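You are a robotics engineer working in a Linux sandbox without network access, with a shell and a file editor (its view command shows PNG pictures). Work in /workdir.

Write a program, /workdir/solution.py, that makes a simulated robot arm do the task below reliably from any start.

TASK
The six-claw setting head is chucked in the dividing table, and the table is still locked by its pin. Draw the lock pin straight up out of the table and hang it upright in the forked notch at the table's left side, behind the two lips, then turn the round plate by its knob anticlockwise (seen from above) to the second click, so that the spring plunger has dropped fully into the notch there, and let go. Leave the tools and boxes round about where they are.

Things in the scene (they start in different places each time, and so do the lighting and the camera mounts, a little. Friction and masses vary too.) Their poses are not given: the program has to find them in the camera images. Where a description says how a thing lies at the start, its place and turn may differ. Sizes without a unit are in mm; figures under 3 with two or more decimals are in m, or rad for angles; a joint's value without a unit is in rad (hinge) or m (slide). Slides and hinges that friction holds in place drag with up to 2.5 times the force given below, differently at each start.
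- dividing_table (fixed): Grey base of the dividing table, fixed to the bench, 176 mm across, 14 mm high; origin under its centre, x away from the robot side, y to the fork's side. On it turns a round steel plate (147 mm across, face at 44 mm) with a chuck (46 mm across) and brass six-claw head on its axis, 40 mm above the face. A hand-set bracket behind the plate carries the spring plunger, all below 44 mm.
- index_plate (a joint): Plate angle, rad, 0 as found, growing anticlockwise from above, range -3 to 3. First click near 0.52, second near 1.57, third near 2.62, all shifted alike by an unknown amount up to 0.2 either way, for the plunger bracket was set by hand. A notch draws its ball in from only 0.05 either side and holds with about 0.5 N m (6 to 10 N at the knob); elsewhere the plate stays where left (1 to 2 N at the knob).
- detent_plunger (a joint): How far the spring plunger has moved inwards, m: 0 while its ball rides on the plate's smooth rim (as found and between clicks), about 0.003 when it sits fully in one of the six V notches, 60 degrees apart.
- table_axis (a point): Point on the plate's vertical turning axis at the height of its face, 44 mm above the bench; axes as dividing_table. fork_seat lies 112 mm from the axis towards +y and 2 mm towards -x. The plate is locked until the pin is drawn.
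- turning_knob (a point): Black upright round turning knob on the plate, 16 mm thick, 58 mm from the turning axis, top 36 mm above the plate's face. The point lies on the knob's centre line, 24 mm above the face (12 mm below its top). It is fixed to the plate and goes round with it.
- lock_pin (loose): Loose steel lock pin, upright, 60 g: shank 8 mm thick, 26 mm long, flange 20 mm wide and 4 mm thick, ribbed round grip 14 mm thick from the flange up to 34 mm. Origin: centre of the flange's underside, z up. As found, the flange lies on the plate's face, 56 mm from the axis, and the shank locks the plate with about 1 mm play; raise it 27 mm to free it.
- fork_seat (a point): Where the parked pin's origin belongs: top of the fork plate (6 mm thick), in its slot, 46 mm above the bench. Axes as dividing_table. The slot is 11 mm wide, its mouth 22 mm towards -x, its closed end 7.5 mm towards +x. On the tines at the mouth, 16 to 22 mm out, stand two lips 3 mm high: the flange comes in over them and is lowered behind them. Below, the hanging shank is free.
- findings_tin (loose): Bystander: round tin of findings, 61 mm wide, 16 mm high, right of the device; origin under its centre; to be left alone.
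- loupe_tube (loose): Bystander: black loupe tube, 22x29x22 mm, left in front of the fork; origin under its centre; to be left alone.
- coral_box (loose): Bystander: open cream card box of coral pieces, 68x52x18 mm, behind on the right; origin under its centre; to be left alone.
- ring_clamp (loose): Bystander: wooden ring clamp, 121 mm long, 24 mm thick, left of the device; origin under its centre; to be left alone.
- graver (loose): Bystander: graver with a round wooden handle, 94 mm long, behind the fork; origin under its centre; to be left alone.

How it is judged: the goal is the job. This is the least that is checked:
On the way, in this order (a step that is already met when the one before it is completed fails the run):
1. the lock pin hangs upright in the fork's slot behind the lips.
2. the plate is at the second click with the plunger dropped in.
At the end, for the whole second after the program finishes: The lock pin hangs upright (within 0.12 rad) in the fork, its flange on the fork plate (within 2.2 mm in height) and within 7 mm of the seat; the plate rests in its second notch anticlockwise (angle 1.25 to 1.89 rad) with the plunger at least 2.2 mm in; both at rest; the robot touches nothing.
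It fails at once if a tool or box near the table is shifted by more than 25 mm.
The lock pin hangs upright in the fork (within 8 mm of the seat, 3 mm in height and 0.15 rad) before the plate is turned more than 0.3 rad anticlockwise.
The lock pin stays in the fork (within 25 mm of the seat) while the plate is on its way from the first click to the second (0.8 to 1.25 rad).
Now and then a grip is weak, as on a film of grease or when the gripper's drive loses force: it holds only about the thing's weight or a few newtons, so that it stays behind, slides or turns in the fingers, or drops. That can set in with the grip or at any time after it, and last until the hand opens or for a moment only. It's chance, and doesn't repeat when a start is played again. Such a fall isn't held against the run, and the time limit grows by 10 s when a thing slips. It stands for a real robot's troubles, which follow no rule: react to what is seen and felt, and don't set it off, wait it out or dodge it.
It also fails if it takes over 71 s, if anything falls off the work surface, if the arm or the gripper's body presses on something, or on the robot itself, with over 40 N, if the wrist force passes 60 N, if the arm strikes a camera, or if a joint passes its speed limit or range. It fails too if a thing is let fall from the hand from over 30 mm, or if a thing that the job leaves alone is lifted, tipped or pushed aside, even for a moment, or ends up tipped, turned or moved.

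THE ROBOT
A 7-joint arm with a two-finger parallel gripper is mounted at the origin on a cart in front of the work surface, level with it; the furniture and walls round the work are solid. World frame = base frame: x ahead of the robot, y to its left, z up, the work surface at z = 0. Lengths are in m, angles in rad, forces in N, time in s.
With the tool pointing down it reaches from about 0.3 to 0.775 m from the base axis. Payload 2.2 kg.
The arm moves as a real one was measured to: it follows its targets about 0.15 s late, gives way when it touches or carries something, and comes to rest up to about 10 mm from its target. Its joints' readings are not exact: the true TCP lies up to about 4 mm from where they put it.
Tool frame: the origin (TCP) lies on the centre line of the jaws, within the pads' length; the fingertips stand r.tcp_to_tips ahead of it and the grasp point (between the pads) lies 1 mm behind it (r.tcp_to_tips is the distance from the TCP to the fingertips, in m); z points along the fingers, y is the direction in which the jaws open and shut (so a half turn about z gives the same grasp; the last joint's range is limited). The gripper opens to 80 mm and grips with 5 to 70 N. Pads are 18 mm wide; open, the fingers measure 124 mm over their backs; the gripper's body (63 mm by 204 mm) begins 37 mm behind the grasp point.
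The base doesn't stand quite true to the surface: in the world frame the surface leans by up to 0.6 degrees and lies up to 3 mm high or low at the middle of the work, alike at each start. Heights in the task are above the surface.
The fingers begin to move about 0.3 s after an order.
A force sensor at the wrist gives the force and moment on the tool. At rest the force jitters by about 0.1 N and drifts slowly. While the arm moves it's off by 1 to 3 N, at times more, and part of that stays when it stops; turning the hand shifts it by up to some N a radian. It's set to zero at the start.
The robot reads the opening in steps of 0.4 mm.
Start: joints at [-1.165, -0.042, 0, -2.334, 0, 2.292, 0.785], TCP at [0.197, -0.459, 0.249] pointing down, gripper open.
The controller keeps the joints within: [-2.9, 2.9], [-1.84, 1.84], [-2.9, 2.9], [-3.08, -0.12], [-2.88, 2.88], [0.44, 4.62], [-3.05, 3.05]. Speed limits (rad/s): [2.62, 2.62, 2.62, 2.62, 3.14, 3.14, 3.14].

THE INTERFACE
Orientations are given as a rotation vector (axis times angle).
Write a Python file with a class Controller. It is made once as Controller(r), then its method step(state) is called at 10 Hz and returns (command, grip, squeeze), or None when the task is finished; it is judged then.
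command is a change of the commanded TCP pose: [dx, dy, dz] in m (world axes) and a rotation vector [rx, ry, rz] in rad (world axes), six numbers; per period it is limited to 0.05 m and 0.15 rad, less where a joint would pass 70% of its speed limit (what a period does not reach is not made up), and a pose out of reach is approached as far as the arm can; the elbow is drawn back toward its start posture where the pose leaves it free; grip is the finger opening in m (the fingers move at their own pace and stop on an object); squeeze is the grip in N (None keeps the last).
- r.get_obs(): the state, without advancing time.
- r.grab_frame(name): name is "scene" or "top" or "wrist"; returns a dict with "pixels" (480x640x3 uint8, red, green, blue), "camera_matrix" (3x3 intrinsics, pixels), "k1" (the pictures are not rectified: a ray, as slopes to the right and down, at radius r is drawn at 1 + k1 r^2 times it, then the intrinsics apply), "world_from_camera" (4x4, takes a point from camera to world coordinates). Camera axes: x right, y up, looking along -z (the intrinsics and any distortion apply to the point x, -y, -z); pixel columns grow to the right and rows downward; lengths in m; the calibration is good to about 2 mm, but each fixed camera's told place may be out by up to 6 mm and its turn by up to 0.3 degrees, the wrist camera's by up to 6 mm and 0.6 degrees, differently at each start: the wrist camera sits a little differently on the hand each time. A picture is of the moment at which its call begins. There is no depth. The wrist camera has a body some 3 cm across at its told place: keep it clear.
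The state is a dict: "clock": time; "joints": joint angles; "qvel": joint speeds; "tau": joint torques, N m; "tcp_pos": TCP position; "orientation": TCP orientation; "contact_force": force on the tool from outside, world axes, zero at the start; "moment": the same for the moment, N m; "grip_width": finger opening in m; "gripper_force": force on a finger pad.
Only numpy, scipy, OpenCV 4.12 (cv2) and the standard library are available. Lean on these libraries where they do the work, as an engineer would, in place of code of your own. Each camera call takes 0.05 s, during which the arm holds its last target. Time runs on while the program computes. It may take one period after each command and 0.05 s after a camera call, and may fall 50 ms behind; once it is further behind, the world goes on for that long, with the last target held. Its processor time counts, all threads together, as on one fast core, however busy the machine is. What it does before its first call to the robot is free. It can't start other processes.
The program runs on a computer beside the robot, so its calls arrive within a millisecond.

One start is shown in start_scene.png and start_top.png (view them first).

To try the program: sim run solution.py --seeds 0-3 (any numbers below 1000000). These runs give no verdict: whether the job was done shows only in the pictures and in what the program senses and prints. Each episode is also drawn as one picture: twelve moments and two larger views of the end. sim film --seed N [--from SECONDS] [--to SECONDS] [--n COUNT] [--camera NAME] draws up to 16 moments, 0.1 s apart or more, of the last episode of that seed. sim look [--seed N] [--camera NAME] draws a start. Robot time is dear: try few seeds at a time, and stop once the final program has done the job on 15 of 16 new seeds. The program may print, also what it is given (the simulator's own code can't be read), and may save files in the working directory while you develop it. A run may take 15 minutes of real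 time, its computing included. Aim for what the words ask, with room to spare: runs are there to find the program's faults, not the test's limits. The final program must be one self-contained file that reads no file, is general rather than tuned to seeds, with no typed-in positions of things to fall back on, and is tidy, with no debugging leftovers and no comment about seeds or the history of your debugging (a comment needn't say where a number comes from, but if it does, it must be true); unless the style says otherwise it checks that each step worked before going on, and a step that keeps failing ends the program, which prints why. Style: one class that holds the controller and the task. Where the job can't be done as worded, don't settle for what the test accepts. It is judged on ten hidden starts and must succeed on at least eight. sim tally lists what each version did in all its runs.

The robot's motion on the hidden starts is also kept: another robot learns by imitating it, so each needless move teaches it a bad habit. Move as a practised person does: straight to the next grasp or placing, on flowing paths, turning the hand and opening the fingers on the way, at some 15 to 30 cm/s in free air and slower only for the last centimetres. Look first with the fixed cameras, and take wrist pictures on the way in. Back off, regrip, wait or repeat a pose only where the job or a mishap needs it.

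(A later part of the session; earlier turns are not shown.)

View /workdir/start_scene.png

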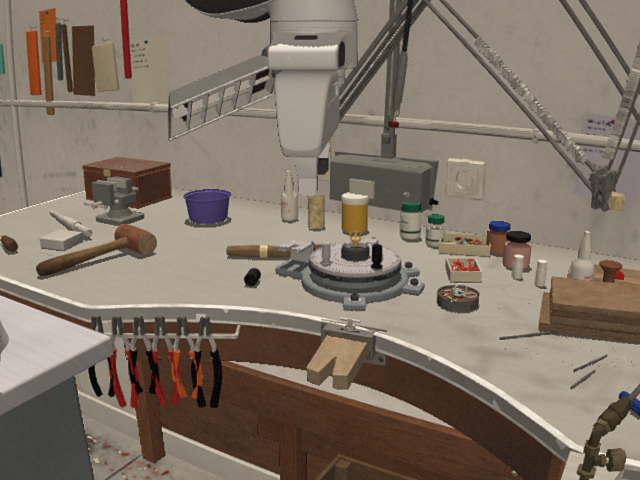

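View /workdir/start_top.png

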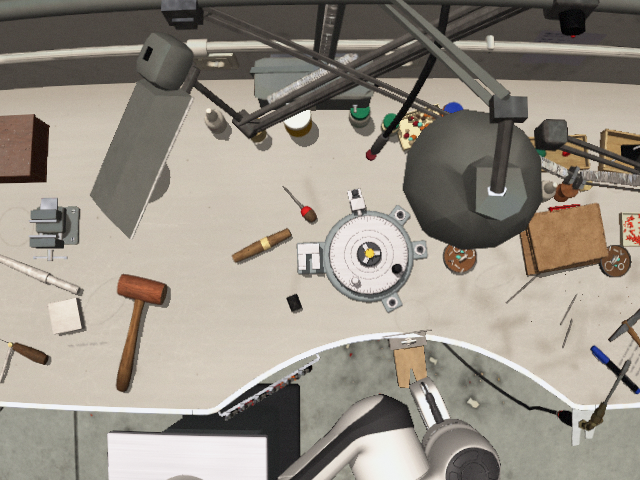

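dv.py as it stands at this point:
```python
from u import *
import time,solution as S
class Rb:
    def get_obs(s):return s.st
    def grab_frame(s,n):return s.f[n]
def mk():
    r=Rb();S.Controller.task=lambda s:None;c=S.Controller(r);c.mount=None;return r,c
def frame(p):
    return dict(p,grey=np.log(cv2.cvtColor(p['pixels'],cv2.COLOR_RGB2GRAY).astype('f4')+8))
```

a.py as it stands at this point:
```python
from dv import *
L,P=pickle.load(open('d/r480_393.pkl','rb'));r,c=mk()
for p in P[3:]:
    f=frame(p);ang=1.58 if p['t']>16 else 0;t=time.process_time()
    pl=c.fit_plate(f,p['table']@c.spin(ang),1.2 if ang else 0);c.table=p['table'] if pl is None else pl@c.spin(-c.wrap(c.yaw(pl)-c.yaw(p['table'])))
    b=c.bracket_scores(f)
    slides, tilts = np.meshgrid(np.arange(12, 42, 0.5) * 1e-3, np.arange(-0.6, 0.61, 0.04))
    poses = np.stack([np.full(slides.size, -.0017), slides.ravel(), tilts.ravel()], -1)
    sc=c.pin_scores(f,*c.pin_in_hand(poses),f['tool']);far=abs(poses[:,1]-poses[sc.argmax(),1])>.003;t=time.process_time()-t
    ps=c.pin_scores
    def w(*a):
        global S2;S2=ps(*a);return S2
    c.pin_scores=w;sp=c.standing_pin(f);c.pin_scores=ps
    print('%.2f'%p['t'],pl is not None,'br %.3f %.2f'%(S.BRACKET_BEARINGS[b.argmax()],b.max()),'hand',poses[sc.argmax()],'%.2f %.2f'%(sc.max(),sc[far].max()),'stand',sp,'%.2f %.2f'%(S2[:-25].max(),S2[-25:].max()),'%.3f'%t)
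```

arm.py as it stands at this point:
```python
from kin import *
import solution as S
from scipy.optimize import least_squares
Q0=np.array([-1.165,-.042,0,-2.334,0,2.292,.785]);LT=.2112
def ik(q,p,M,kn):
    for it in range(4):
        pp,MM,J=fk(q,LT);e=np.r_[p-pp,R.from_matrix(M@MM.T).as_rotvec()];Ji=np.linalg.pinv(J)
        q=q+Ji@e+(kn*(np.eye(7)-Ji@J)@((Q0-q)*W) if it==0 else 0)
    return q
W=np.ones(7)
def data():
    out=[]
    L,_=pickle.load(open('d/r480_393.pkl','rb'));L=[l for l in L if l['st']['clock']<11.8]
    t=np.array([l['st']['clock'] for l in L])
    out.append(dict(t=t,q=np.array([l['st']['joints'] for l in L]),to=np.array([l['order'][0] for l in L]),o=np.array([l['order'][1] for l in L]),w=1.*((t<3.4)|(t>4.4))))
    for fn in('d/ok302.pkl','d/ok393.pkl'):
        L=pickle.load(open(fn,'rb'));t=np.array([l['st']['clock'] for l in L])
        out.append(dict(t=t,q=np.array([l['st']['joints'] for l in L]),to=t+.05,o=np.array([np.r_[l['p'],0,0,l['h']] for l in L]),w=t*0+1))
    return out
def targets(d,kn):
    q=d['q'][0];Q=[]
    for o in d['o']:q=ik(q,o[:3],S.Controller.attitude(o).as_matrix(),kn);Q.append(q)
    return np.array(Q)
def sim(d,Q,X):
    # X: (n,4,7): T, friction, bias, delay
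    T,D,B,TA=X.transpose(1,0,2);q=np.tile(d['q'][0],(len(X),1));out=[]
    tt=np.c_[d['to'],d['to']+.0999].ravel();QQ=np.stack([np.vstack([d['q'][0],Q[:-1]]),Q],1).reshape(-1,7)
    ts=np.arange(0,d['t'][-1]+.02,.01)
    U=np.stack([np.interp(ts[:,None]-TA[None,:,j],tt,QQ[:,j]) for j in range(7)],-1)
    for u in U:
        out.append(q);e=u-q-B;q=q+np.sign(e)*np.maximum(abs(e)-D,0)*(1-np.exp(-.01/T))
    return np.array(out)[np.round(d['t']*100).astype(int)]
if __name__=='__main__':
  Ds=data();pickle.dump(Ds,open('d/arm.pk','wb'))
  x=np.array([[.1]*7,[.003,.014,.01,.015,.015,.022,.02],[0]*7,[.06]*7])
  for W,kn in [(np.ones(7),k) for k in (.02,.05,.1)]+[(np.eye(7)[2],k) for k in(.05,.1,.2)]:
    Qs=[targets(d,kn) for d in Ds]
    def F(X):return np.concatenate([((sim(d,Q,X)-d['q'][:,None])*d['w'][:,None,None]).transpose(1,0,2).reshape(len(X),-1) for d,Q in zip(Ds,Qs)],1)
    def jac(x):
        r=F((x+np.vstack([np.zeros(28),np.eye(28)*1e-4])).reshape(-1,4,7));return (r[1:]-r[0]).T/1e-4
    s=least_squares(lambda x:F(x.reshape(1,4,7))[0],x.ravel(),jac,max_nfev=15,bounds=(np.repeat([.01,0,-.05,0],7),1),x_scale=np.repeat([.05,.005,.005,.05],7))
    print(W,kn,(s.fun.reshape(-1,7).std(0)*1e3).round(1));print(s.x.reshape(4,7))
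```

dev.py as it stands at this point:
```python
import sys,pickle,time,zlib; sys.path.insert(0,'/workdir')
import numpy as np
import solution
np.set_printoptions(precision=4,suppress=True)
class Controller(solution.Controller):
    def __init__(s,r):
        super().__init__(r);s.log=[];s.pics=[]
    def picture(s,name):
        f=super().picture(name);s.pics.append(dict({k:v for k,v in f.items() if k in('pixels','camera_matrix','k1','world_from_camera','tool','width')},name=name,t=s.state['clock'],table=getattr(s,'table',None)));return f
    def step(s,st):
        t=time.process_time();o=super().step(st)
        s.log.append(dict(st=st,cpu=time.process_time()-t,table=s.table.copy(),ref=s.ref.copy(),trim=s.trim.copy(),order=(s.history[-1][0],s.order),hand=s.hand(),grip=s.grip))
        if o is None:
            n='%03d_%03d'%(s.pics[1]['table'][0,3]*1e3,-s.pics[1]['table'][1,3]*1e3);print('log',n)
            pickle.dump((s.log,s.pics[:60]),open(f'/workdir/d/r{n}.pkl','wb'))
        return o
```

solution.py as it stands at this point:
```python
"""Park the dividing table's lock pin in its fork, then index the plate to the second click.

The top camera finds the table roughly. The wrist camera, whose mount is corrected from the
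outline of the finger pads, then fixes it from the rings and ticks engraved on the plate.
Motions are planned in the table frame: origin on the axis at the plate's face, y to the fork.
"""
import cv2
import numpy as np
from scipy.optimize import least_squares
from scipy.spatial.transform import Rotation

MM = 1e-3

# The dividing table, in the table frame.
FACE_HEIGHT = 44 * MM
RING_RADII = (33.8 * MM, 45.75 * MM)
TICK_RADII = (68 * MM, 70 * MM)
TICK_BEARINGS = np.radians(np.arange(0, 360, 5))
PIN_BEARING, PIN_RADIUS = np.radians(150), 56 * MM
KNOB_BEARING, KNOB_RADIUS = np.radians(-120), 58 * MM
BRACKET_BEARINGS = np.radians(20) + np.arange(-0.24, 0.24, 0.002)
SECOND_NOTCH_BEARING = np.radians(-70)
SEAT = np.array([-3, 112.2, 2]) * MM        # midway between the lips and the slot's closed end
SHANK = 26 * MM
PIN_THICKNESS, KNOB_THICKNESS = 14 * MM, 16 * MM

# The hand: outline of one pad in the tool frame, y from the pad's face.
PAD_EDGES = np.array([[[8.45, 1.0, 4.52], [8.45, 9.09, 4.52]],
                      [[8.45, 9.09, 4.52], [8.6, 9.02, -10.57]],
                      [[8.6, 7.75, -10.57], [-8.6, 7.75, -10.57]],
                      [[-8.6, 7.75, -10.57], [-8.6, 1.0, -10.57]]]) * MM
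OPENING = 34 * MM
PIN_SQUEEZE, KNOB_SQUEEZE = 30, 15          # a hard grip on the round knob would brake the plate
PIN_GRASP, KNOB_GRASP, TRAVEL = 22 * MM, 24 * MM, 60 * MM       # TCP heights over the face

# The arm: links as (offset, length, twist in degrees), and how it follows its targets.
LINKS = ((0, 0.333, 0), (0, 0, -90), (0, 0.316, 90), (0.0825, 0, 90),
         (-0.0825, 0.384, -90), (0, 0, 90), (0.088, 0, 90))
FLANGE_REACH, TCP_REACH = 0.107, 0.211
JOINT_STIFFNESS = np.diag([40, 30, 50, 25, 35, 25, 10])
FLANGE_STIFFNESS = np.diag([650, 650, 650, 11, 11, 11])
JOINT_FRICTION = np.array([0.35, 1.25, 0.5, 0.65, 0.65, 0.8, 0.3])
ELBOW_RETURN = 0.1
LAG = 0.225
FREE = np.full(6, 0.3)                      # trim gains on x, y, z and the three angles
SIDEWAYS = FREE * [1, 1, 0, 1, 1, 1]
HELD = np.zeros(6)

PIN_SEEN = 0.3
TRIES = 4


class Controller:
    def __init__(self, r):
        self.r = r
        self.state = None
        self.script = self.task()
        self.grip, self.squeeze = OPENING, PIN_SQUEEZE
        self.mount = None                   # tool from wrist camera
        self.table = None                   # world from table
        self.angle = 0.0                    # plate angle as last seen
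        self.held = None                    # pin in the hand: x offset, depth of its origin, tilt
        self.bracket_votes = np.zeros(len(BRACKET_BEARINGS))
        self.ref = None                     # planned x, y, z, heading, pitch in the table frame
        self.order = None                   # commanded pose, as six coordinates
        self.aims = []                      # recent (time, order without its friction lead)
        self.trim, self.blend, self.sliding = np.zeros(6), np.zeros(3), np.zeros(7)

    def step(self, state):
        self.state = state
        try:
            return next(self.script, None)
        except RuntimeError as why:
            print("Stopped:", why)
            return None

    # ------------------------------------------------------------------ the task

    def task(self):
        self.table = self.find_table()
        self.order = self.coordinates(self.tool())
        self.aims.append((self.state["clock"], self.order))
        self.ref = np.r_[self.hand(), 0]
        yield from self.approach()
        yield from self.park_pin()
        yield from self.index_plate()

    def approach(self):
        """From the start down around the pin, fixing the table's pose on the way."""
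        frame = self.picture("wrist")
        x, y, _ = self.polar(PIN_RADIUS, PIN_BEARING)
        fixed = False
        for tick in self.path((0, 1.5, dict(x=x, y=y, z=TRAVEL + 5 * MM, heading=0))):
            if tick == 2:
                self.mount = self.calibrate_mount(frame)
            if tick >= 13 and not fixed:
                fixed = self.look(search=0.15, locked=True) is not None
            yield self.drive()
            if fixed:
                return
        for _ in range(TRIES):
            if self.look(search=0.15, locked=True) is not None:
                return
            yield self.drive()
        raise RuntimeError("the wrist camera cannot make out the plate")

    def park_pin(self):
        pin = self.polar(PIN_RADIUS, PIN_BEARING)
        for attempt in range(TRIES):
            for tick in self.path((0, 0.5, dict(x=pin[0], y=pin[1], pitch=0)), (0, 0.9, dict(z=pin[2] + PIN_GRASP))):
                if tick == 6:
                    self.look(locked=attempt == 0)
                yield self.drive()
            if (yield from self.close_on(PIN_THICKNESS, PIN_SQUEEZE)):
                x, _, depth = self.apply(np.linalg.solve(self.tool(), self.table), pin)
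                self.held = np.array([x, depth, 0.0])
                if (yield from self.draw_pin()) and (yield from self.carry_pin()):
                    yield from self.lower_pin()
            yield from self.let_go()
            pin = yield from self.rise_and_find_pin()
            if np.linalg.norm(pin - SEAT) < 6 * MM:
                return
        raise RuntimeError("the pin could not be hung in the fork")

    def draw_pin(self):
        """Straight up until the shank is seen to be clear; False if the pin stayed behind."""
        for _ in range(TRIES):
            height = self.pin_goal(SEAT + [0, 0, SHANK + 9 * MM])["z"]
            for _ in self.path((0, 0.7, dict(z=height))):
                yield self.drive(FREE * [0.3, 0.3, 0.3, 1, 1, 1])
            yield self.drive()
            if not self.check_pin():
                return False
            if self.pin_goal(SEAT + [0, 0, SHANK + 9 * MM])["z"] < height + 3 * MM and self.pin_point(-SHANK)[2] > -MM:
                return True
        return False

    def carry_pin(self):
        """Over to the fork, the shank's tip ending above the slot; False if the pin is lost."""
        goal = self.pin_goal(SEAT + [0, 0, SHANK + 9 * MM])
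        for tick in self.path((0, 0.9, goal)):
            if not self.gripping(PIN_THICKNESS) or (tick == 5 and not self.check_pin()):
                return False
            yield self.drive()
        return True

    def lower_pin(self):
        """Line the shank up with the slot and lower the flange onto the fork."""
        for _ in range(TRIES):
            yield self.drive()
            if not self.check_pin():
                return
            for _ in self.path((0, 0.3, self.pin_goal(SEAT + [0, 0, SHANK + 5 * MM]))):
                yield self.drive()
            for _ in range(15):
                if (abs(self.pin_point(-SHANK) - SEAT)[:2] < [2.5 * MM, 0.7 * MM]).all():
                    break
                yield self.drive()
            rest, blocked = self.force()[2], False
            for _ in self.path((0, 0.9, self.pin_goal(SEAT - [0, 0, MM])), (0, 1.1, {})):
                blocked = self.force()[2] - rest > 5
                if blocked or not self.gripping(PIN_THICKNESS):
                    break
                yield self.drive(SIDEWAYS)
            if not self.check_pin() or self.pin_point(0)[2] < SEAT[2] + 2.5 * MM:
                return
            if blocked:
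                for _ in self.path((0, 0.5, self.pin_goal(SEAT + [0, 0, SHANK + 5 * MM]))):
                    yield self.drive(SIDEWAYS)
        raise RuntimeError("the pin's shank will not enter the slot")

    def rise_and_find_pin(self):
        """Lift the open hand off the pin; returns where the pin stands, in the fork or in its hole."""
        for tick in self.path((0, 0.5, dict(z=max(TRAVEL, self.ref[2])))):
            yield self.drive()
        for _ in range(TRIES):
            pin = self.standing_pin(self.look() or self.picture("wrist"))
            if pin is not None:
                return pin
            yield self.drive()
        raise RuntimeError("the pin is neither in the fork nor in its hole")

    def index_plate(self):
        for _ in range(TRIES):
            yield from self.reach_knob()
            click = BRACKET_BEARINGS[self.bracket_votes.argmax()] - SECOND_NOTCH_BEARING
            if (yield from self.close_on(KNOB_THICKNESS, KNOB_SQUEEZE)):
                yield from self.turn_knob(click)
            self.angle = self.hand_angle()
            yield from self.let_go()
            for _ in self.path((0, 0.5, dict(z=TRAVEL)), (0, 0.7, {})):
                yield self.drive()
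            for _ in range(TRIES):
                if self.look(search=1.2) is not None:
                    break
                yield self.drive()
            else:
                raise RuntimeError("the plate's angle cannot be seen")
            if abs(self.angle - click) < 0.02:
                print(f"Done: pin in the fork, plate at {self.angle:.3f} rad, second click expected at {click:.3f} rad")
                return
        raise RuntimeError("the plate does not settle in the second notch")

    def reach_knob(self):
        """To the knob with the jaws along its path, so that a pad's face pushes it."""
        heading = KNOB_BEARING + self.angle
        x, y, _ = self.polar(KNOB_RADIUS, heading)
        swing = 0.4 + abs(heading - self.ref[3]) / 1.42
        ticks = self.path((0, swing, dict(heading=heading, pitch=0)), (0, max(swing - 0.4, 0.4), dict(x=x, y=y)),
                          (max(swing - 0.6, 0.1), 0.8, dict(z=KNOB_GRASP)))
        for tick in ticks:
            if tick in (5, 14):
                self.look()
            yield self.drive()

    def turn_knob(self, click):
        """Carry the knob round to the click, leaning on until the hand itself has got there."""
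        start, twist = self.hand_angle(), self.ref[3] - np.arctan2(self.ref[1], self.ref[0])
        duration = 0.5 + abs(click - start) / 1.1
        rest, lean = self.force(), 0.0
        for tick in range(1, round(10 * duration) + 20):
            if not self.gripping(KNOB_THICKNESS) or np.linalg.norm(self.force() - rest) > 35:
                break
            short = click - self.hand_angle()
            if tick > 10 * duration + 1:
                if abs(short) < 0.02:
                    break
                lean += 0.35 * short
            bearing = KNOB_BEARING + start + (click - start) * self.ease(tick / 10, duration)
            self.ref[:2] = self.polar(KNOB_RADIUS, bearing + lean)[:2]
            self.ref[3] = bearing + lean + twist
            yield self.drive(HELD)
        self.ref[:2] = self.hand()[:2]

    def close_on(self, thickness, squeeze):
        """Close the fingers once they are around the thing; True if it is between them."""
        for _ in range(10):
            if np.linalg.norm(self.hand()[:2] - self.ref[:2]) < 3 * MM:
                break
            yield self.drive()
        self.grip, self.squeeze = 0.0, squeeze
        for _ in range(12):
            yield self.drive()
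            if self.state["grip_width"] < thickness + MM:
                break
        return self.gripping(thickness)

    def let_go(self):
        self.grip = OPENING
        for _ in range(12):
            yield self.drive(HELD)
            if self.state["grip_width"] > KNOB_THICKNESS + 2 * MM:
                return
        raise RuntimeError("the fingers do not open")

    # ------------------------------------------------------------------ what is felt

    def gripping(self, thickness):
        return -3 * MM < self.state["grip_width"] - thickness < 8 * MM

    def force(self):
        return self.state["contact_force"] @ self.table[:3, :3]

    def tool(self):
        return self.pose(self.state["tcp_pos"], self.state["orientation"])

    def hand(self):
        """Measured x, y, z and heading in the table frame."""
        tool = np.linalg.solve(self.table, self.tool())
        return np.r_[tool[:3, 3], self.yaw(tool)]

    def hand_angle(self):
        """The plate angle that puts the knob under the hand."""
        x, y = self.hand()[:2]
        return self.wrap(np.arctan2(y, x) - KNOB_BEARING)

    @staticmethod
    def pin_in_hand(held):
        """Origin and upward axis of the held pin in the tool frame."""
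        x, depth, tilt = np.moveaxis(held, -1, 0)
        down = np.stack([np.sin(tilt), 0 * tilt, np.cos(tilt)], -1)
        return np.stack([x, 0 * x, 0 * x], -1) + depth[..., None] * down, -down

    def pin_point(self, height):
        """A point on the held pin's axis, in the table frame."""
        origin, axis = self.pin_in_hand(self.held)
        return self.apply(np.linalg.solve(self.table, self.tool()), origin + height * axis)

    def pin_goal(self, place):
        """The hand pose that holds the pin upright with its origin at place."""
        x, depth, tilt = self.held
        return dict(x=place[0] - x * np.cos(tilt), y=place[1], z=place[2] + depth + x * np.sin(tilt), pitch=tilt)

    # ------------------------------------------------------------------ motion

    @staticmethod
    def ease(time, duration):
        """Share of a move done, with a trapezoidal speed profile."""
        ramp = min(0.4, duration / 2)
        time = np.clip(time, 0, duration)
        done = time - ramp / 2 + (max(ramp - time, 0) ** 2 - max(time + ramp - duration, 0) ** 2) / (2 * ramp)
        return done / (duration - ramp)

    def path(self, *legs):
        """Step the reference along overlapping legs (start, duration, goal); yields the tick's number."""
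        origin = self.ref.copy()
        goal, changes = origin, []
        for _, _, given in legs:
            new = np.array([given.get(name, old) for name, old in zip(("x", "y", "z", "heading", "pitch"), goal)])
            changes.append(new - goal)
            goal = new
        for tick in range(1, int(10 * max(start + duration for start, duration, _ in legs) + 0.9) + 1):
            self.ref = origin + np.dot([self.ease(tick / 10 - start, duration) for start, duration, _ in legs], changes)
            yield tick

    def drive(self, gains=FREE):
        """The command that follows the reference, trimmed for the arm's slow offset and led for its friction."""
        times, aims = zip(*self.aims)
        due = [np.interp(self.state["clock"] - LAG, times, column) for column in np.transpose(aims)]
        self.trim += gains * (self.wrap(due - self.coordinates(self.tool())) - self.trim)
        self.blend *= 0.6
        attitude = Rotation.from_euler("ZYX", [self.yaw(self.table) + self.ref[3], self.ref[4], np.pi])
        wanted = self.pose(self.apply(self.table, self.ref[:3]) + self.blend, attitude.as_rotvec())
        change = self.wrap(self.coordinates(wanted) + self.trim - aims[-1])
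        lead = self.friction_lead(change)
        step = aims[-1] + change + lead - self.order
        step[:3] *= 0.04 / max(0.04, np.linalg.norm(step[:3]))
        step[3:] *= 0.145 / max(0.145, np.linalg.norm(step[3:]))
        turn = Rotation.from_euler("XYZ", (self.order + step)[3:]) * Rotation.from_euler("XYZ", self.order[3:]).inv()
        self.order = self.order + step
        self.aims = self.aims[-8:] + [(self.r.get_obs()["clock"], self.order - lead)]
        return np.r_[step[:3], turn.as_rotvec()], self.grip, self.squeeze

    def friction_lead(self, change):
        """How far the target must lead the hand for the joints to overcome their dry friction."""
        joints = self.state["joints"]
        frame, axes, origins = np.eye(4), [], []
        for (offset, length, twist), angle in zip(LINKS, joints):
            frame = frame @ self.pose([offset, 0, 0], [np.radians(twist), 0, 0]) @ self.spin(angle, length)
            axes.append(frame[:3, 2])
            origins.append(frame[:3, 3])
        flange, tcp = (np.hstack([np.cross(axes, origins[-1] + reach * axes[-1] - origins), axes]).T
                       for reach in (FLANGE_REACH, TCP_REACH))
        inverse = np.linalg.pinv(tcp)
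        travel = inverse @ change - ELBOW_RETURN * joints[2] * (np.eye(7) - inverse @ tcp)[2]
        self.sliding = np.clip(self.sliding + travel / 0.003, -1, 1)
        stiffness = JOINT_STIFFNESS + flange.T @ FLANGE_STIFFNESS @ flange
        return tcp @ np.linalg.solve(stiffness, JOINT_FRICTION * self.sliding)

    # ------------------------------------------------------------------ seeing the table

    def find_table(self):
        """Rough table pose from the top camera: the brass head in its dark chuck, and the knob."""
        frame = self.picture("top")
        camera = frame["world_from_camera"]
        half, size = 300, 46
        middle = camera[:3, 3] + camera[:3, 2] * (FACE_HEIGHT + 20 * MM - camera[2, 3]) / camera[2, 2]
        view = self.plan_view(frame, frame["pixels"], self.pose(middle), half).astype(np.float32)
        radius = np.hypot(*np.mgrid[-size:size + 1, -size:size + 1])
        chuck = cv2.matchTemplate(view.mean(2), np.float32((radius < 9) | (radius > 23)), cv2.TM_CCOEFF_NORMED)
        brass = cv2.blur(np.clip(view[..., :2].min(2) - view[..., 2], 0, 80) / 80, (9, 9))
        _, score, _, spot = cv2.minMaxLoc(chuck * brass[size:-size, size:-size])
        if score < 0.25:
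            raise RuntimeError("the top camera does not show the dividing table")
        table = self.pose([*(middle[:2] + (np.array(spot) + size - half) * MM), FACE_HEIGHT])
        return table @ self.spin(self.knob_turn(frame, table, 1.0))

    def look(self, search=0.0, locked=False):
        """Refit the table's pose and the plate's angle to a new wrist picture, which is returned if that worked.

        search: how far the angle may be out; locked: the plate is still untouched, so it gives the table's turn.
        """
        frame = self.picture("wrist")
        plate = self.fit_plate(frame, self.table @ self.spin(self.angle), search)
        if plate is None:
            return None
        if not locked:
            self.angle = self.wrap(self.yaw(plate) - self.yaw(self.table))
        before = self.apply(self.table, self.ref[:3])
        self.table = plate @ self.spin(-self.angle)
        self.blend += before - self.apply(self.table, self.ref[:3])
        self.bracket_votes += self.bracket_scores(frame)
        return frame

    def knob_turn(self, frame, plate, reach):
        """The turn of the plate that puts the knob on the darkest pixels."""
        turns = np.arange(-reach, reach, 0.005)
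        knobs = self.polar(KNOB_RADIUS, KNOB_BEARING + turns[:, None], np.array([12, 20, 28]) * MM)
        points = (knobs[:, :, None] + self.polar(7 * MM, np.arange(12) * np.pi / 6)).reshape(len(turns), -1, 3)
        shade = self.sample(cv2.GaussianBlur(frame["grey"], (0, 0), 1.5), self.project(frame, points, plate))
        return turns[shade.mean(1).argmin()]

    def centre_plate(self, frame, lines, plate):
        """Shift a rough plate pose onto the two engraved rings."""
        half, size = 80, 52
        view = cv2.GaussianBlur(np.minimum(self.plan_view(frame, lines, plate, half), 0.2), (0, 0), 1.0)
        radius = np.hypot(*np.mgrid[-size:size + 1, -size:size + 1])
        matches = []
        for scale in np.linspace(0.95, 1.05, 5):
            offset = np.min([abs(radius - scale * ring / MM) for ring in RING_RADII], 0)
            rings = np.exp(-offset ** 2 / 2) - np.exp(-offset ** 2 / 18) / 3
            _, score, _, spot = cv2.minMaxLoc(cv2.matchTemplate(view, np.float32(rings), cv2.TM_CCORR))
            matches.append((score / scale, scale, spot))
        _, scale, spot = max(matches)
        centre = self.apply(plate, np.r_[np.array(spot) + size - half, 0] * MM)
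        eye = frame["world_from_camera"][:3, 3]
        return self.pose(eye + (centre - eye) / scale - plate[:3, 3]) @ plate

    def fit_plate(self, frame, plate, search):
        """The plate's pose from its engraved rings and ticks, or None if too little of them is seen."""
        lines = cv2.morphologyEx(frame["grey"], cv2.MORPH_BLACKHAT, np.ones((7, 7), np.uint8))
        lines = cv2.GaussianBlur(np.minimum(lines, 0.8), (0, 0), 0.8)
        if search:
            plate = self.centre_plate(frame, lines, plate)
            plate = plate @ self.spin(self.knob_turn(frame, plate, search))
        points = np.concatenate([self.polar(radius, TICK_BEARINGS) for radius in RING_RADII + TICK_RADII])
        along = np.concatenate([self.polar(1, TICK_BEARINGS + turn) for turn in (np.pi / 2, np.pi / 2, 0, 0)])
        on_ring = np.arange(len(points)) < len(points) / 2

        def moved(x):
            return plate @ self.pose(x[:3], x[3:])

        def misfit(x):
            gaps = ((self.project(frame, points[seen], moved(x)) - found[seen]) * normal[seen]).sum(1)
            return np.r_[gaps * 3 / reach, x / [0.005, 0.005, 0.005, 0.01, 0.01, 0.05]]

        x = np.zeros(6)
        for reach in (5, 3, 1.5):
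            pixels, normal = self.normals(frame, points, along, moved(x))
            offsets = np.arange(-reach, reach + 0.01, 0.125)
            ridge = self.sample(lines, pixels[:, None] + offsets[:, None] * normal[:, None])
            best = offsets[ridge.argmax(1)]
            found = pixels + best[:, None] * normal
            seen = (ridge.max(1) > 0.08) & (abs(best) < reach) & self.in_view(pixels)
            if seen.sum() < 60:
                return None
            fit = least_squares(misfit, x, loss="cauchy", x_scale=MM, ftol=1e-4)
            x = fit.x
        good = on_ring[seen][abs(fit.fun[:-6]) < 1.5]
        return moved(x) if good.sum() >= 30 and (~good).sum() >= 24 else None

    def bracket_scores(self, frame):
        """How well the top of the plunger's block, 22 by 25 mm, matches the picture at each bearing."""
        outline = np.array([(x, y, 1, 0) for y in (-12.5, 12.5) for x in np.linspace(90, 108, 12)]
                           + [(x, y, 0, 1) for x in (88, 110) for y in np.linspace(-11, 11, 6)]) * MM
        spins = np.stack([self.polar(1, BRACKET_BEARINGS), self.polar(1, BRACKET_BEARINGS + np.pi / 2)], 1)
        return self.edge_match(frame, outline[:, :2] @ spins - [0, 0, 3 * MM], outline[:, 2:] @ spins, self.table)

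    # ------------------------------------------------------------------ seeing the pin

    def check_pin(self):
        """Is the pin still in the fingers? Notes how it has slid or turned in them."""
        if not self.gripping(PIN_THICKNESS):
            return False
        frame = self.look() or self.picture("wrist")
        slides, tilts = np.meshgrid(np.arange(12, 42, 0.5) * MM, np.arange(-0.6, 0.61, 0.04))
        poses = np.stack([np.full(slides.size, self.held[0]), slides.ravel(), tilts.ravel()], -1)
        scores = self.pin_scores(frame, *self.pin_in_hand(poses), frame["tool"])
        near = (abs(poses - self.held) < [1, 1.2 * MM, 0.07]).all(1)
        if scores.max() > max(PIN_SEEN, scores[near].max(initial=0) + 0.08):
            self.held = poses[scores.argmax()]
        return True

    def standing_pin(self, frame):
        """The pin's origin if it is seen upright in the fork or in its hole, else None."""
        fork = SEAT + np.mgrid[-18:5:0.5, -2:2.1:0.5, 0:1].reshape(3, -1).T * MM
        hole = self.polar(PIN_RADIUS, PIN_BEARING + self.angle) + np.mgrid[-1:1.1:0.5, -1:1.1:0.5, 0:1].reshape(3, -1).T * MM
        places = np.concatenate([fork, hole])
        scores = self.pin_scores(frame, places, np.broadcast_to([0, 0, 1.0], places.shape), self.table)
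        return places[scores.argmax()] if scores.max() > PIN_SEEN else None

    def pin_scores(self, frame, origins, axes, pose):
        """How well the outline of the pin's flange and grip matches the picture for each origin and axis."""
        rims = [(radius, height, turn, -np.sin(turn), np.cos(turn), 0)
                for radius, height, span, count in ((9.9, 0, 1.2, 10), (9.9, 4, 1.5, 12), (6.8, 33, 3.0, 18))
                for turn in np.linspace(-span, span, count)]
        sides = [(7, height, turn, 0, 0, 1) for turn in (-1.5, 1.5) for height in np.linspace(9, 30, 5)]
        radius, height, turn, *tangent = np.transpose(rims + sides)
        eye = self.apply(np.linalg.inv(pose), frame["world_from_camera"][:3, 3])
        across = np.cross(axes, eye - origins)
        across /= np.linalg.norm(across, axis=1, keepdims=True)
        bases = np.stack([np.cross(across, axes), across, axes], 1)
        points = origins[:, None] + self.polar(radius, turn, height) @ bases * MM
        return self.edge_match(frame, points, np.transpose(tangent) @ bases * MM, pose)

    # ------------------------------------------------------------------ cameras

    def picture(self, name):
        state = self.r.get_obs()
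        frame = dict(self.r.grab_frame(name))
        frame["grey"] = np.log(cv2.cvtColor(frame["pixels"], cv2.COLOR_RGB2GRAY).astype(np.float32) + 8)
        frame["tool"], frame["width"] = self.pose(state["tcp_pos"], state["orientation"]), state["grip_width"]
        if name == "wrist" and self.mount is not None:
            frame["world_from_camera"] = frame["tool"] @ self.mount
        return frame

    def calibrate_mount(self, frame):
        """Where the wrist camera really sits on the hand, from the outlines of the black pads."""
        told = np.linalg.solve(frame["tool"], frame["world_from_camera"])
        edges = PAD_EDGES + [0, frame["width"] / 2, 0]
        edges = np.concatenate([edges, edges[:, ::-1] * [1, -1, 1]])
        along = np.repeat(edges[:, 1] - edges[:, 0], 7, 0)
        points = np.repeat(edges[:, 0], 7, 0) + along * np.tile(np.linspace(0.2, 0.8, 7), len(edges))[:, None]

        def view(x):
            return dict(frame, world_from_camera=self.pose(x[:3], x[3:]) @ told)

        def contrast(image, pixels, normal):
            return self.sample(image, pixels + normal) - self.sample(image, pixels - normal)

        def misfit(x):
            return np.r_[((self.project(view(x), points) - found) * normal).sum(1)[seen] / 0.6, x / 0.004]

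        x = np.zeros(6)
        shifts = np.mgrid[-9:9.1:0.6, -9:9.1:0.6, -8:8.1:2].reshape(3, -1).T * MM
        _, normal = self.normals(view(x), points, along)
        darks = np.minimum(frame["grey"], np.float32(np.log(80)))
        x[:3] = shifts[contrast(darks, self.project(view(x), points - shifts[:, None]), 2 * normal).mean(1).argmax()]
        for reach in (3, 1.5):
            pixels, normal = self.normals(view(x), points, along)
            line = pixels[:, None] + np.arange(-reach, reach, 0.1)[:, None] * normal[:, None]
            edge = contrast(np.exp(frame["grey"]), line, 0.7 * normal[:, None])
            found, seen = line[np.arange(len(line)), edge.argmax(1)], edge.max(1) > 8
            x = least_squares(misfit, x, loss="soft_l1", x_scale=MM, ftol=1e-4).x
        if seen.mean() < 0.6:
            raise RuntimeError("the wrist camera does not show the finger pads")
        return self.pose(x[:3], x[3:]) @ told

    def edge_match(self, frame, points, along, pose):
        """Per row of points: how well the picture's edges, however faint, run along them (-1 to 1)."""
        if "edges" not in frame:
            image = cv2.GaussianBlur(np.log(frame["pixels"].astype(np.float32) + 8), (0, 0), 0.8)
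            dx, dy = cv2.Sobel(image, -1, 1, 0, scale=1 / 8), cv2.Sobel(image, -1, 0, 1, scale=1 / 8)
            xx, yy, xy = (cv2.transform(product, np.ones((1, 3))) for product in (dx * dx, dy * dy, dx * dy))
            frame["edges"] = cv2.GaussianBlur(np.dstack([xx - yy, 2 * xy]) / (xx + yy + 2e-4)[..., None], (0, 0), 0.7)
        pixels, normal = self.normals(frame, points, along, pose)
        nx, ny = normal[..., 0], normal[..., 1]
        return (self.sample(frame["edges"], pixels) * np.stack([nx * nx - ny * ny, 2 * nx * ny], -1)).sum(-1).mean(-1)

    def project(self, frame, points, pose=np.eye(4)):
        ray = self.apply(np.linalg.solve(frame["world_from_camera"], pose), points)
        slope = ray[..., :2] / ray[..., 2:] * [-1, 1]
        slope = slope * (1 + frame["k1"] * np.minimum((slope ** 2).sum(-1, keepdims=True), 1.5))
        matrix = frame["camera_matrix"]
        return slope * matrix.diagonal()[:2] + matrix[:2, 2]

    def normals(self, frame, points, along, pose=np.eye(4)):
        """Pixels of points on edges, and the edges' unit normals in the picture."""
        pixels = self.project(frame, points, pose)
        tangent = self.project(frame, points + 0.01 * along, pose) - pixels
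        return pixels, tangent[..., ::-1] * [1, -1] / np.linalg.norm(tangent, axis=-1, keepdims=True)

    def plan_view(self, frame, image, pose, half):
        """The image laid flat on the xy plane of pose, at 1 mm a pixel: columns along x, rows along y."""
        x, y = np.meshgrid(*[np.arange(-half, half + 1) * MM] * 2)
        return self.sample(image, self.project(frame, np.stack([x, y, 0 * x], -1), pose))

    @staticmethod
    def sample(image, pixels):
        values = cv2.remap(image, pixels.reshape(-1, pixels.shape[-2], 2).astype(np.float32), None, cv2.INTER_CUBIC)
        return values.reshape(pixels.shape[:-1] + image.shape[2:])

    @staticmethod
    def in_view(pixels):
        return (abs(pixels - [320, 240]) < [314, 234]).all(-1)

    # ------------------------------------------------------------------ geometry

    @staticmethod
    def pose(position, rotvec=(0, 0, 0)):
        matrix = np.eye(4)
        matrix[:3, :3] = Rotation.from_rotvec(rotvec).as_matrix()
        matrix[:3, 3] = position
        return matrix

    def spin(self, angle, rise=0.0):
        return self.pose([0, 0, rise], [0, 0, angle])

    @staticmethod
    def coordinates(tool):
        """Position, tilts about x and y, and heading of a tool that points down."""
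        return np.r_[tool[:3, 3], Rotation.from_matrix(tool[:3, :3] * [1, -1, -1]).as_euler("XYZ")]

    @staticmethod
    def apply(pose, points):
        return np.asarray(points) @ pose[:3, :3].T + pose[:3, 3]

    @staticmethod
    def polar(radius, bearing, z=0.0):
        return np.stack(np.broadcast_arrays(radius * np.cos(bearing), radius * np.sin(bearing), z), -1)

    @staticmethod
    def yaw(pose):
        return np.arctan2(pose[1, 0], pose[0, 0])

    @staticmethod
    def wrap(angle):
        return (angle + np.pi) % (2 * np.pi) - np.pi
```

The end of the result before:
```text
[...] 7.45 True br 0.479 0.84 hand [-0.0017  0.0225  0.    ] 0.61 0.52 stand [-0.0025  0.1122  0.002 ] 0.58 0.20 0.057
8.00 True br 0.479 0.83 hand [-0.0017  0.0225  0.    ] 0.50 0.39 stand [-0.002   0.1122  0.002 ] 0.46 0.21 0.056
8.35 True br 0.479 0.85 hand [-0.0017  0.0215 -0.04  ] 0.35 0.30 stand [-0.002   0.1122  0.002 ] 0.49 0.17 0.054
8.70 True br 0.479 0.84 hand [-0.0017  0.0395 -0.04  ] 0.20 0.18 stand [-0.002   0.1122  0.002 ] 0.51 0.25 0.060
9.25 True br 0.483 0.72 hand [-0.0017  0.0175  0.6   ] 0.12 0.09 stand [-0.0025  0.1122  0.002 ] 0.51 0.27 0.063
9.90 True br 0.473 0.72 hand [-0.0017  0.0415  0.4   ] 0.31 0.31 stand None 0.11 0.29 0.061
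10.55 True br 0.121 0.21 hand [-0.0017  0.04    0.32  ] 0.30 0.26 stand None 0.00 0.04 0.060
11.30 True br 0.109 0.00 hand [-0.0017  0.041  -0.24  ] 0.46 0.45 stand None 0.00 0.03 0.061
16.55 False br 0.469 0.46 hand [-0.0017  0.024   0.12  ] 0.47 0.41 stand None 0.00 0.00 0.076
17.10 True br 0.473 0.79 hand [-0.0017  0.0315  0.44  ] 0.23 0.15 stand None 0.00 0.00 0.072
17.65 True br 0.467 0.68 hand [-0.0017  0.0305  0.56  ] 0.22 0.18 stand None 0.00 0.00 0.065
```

```bash
cd /workdir; cat > a.py <<'E'
from dv import *
L,P=pickle.load(open('d/r480_393.pkl','rb'));r,c=mk()
V=[]
for i,o in((3,[-.0485,.028,0]),(4,[-.0485,.028,0]),(9,[-.0025,.1122,.002]),(10,[-.0022,.1122,.002]),(11,[-.0022,.1122,.002]),(12,[-.0022,.1122,.002])):
    f=frame(P[i]);V.append((f,c.fit_plate(f,P[i]['table'],0),np.array(o)))
r,c=mk();d=pickle.load(open('d/p2.pkl','rb'));r.st=d['st'];r.f=d;T=c.find_table();c.mount=c.calibrate_mount(c.picture('wrist'));LL=pickle.load(open('d/ok302.pkl','rb'))
for i in(20,44,64):
    r.st=LL[i]['st'];r.f={'wrist':LL[i]['f']};f=c.picture('wrist');T=c.fit_plate(f,T,.15*(i==20));V.append((f,T,np.array([-.0485,.028,0])))
def sc(v,rad,h,turns):
    f,T,o=v;e=c.apply(np.linalg.inv(T),f['world_from_camera'][:3,3])-o;b=np.arctan2(e[1],e[0])+turns
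    return c.edge_match(f,(o+c.polar(rad,b,h)*1e-3)[None],c.polar(1e-3,b+np.pi/2)[None],T)[0]
for name,rs,hs,turns in(('flange',np.arange(9,10.6,.3),np.arange(-1,6,.5),np.linspace(-1.4,1.4,14)),('neck',np.arange(5,7.6,.4),np.arange(3,9,.5),np.linspace(-1.2,1.2,10)),('topfront',np.arange(4.4,7.6,.4),np.arange(29,36,.5),np.linspace(-1.4,1.4,12)),('topback',np.arange(4.4,7.6,.4),np.arange(29,36,.5),np.pi+np.linspace(-1.5,1.5,12))):
    print(name,rs)
    for h in hs:print(h,np.array([np.mean([sc(v,x,h,turns) for v in V]) for x in rs]).round(2))
E
python3 a.py
```

```text
flange [ 9.   9.3  9.6  9.9 10.2 10.5]
-1.0 [0.55 0.59 0.59 0.55 0.46 0.35]
-0.5 [0.52 0.56 0.6  0.6  0.54 0.42]
0.0 [0.49 0.5  0.56 0.6  0.58 0.49]
0.5 [0.51 0.46 0.49 0.57 0.59 0.53]
1.0 [0.57 0.47 0.44 0.5  0.56 0.55]
1.5 [0.65 0.53 0.45 0.45 0.51 0.53]
2.0 [0.7  0.63 0.5  0.45 0.47 0.5 ]
2.5 [0.68 0.68 0.59 0.5  0.47 0.48]
3.0 [0.6  0.67 0.64 0.56 0.5  0.48]
3.5 [0.48 0.6  0.63 0.59 0.54 0.51]
4.0 [0.37 0.49 0.57 0.58 0.55 0.53]
4.5 [0.27 0.38 0.47 0.52 0.53 0.53]
5.0 [0.2  0.29 0.37 0.44 0.47 0.5 ]
5.5 [0.15 0.22 0.29 0.36 0.41 0.44]
neck [5.  5.4 5.8 6.2 6.6 7.  7.4]
3.0 [0.74 0.59 0.35 0.17 0.08 0.04 0.03]
3.5 [0.79 0.73 0.53 0.28 0.12 0.06 0.03]
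4.0 [0.75 0.81 0.69 0.44 0.21 0.09 0.05]
4.5 [0.62 0.8  0.8  0.61 0.35 0.15 0.07]
5.0 [0.44 0.7  0.81 0.73 0.51 0.26 0.12]
5.5 [0.28 0.54 0.75 0.77 0.63 0.4  0.2 ]
6.0 [0.2  0.39 0.62 0.74 0.68 0.52 0.32]
6.5 [0.16 0.3  0.48 0.64 0.67 0.58 0.42]
7.0 [0.14 0.25 0.39 0.53 0.6  0.58 0.47]
7.5 [0.09 0.21 0.35 0.45 0.52 0.53 0.47]
8.0 [0.03 0.16 0.31 0.42 0.47 0.49 0.44]
8.5 [-0.    0.1   0.25  0.39  0.46  0.47  0.43]
topfront [4.4 4.8 5.2 5.6 6.  6.4 6.8 7.2]
29.0 [0.39 0.3  0.18 0.12 0.1  0.09 0.07 0.07]
29.5 [0.47 0.43 0.33 0.2  0.12 0.1  0.11 0.1 ]
30.0 [0.48 0.51 0.47 0.32 0.13 0.05 0.11 0.15]
30.5 [0.42 0.49 0.53 0.45 0.25 0.06 0.05 0.15]
31.0 [0.37 0.41 0.49 0.53 0.43 0.2  0.06 0.08]
31.5 [0.38 0.36 0.39 0.48 0.51 0.38 0.19 0.06]
32.0 [0.42 0.41 0.36 0.38 0.45 0.44 0.33 0.18]
32.5 [0.36 0.48 0.43 0.36 0.37 0.4  0.37 0.3 ]
33.0 [0.25 0.41 0.51 0.45 0.36 0.33 0.32 0.33]
33.5 [0.22 0.31 0.46 0.52 0.44 0.32 0.27 0.28]
34.0 [0.14 0.24 0.38 0.47 0.47 0.39 0.28 0.23]
34.5 [0.05 0.14 0.3  0.4  0.4  0.37 0.32 0.24]
35.0 [0.02 0.07 0.19 0.29 0.32 0.32 0.3  0.25]
35.5 [-0.01  0.01  0.1   0.18  0.21  0.24  0.25  0.22]
topback [4.4 4.8 5.2 5.6 6.  6.4 6.8 7.2]
29.0 [-0.03 -0.02 -0.03 -0.03 -0.02  0.01  0.07  0.13]
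29.5 [-0.   -0.02 -0.03 -0.02  0.01  0.05  0.11  0.17]
30.0 [-0.   -0.02 -0.02  0.02  0.05  0.08  0.14  0.21]
30.5 [-0.02 -0.02  0.    0.05  0.09  0.13  0.18  0.26]
31.0 [-0.03 -0.02  0.02  0.08  0.15  0.2   0.26  0.34]
31.5 [-0.04 -0.01  0.04  0.13  0.22  0.29  0.37  0.44]
32.0 [-0.03  0.01  0.09  0.2   0.31  0.39  0.47  0.46]
32.5 [0.   0.06 0.16 0.33 0.46 0.5  0.47 0.35]
33.0 [0.04 0.13 0.33 0.53 0.56 0.48 0.36 0.23]
33.5 [0.12 0.29 0.54 0.6  0.48 0.35 0.25 0.14]
34.0 [0.28 0.48 0.58 0.49 0.35 0.24 0.16 0.08]
34.5 [0.42 0.5  0.46 0.34 0.23 0.16 0.1  0.04]
35.0 [0.43 0.39 0.31 0.23 0.17 0.12 0.06 0.02]
35.5 [0.34 0.27 0.21 0.16 0.12 0.08 0.04 0.02]
```

```bash
cd /workdir; python3 - <<'E'
s=open('solution.py').read()
a=s.index("        rims = [(radius");b=s.index("        eye = self.apply(np.linalg.inv(pose)")
s=s[:a]+'''        radius, height, turn = np.transpose([(radius, height, turn) for radius, height, span, count in PIN_RIMS
                                             for turn in np.linspace(-span, span, count)])
'''+s[b:]
s=s.replace("np.transpose(tangent) @ bases * MM","self.polar(MM, turn + np.pi / 2) @ bases")
s=s.replace("PIN_THICKNESS, KNOB_THICKNESS = 14 * MM, 16 * MM\n","""PIN_THICKNESS, KNOB_THICKNESS = 14 * MM, 16 * MM
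# Visible rims of the pin: radius and height in mm, half the arc that faces the camera, number of points.
PIN_RIMS = ((9.7, -0.2, 1.3, 10), (9.4, 3.1, 1.4, 10), (5.5, 4.3, 1.2, 10), (5.5, 33.6, 3.0, 18))
""")
s=s.replace("How well the outline of the pin's flange and grip matches","How well the pin's rims match")
open('solution.py','w').write(s)
E
cat > b.py <<'E'
from dv import *
import sys
for n in sys.argv[1:]:
  L,P=pickle.load(open(f'd/r{n}.pkl','rb'));r,c=mk();print(n)
  for p in P[2:]:
    f=frame(p);late=p['t']>L[-1]['st']['clock']-.5;ang=1.58 if late else 0;t=time.process_time()
    pl=c.fit_plate(f,p['table']@c.spin(ang),1.2 if ang else .15*(p['t']<1.7));c.table=p['table'] if pl is None else pl@c.spin(-c.wrap(c.yaw(pl)-c.yaw(p['table'])))
    b=c.bracket_scores(f)
    slides, tilts = np.meshgrid(np.arange(12, 42, 0.5) * 1e-3, np.arange(-0.6, 0.61, 0.04))
    poses = np.stack([np.full(slides.size, p.get('held',[-.0017])[0]), slides.ravel(), tilts.ravel()], -1)
    sc=c.pin_scores(f,*c.pin_in_hand(poses),f['tool']);far=abs(poses[:,1]-poses[sc.argmax(),1])>.003;t=time.process_time()-t
    ps=c.pin_scores
    def w(*a):
        global S2;S2=ps(*a);return S2
    c.pin_scores=w;sp=c.standing_pin(f);c.pin_scores=ps
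    print('%.2f'%p['t'],pl is not None,'w%.0f'%(p['width']*1e3),'br %.3f %.2f'%(S.BRACKET_BEARINGS[b.argmax()],b.max()),'hand',poses[sc.argmax()],'%.2f %.2f'%(sc.max(),sc[far].max()),'stand',sp,'%.2f %.2f'%(S2[:-25].max(),S2[-25:].max()))
E
python3 b.py 480_393
python3 - <<'E'
s=open('/workdir/dev.py').read()
s=s.replace("name=name,","name=name,held=s.held if s.held is not None else [0,0,0],").replace("s.pics[1]['table'][0,3]*1e3,-s.pics[1]['table'][1,3]*1e3)","s.pics[1]['table'][0,3]*1e3,-s.pics[1]['table'][1,3]*1e3)").replace("order=(s.history[-1][0],s.order)","order=(s.aims[-1][0],s.order),held=s.held")
s=s.replace("    def step(s,st)","""    def check_pin(s):
        o=super().check_pin();print('%.2f'%s.state['clock'],'check',o,s.held,(s.pin_point(-.026)*1e3).round(1));return o
    def standing_pin(s,f):
        o=super().standing_pin(f);print('%.2f'%s.state['clock'],'stands',o);return o
    def step(s,st)""")
open('/workdir/dev.py','w').write(s)
E
sim run dev.py --seeds 1-2 | tee out
```

```text
480_393
1.40 True w36 br 0.109 0.00 hand [-0.0017  0.035   0.56  ] 0.08 0.07 stand [-0.049  0.028  0.   ] 0.13 0.65
2.05 True w36 br 0.579 0.00 hand [-0.0017  0.0405  0.24  ] 0.30 0.26 stand [-0.0485  0.028   0.    ] 0.18 0.61
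2.80 True w36 br 0.109 0.00 hand [-0.0017  0.0195  0.4   ] 0.34 0.34 stand [-0.049  0.028  0.   ] 0.18 0.67
3.55 True w13 br 0.109 0.00 hand [-0.0017  0.022   0.    ] 0.65 0.43 stand [-0.0485  0.028   0.    ] 0.18 0.65
4.30 True w13 br 0.471 0.05 hand [-0.0017  0.022   0.    ] 0.67 0.42 stand [-0.0475  0.0275  0.    ] 0.18 0.45
4.95 True w13 br 0.471 0.73 hand [-0.0017  0.022   0.    ] 0.63 0.40 stand [-0.0475  0.028   0.    ] 0.19 0.55
5.80 True w13 br 0.479 0.83 hand [-0.0017  0.022   0.    ] 0.61 0.40 stand [-0.0475  0.028   0.    ] 0.16 0.39
7.45 True w13 br 0.479 0.84 hand [-0.0017  0.022   0.    ] 0.64 0.42 stand [-0.0025  0.1122  0.002 ] 0.66 0.17
8.00 True w29 br 0.479 0.83 hand [-0.0017  0.022   0.    ] 0.62 0.41 stand [-0.0025  0.1122  0.002 ] 0.64 0.17
8.35 True w36 br 0.479 0.85 hand [-0.0017  0.022  -0.08  ] 0.44 0.36 stand [-0.0025  0.1122  0.002 ] 0.65 0.12
8.70 True w36 br 0.479 0.84 hand [-0.0017  0.0315  0.2   ] 0.22 0.18 stand [-0.0025  0.1122  0.002 ] 0.66 0.29
9.25 True w36 br 0.483 0.72 hand [-0.0017  0.035   0.6   ] 0.10 0.10 stand [-0.003   0.1122  0.002 ] 0.65 0.37
9.90 True w36 br 0.473 0.72 hand [-0.0017  0.038  -0.6   ] 0.31 0.30 stand [-0.048  0.027  0.   ] 0.13 0.40
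10.55 True w36 br 0.121 0.21 hand [-0.0017  0.03   -0.2   ] 0.28 0.28 stand None 0.00 -0.02
11.30 True w36 br 0.109 0.00 hand [-0.0017  0.0235  0.24  ] 0.40 0.36 stand None 0.00 0.04
16.55 False w15 br 0.469 0.46 hand [-0.0017  0.023   0.24  ] 0.47 0.43 stand None 0.00 0.00
17.10 True w31 br 0.473 0.79 hand [-0.0017  0.0355  0.6   ] 0.22 0.18 stand None 0.00 0.00
17.65 True w36 br 0.467 0.68 hand [-0.0017  0.033   0.6   ] 0.29 0.20 stand None 0.00 0.00
seed 1: ran (15.17 s, 0.07 s of it while the program computed)
  peaks (forces smoothed over 0.04 s; joint_speed as a share of its limit): {'wrist_N': 13.38, 'joint_speed': 0.41}
  printed:
    3.87 check True [-0.0011  0.0217  0.    ] [-50.   27.4  13.7]
    4.32 check True [-0.0011  0.0217  0.    ] [-43.4  42.4  11.6]
    4.97 check True [-0.0011  0.0217  0.    ] [ -1.3 116.   10.5]
    6.42 check True [-0.0011  0.0217  0.    ] [ -1.8 111.2 -24.2]
    7.37 stands [-0.0025  0.1117  0.002 ]
    Done: pin in the fork, plate at 1.744 rad, second click expected at 1.743 rad
    log 467_302
seed 2: ran (15.1 s)
  peaks (forces smoothed over 0.04 s; joint_speed as a share of its limit): {'wrist_N': 20.81, 'joint_speed': 0.4}
  printed:
    3.80 check True [-0.0017  0.0215  0.    ] [-50.8  27.5  13.2]
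    4.25 check True [-0.0017  0.0215  0.    ] [-46.   41.3  12.7]
    4.90 check True [-0.0017  0.0215  0.    ] [ -1.4 116.6   9.7]
    6.45 check True [-0.0017  0.0215  0.    ] [ -1.4 111.9 -24.6]
    7.40 stands [-0.002   0.1122  0.002 ]
    Done: pin in the fork, plate at 1.618 rad, second click expected at 1.609 rad
    log 481_257
seed 1 drawn, picture: /workdir/pics/film_11_1.png
seed 2 drawn, picture: /workdir/pics/film_11_2.png
2 run
```

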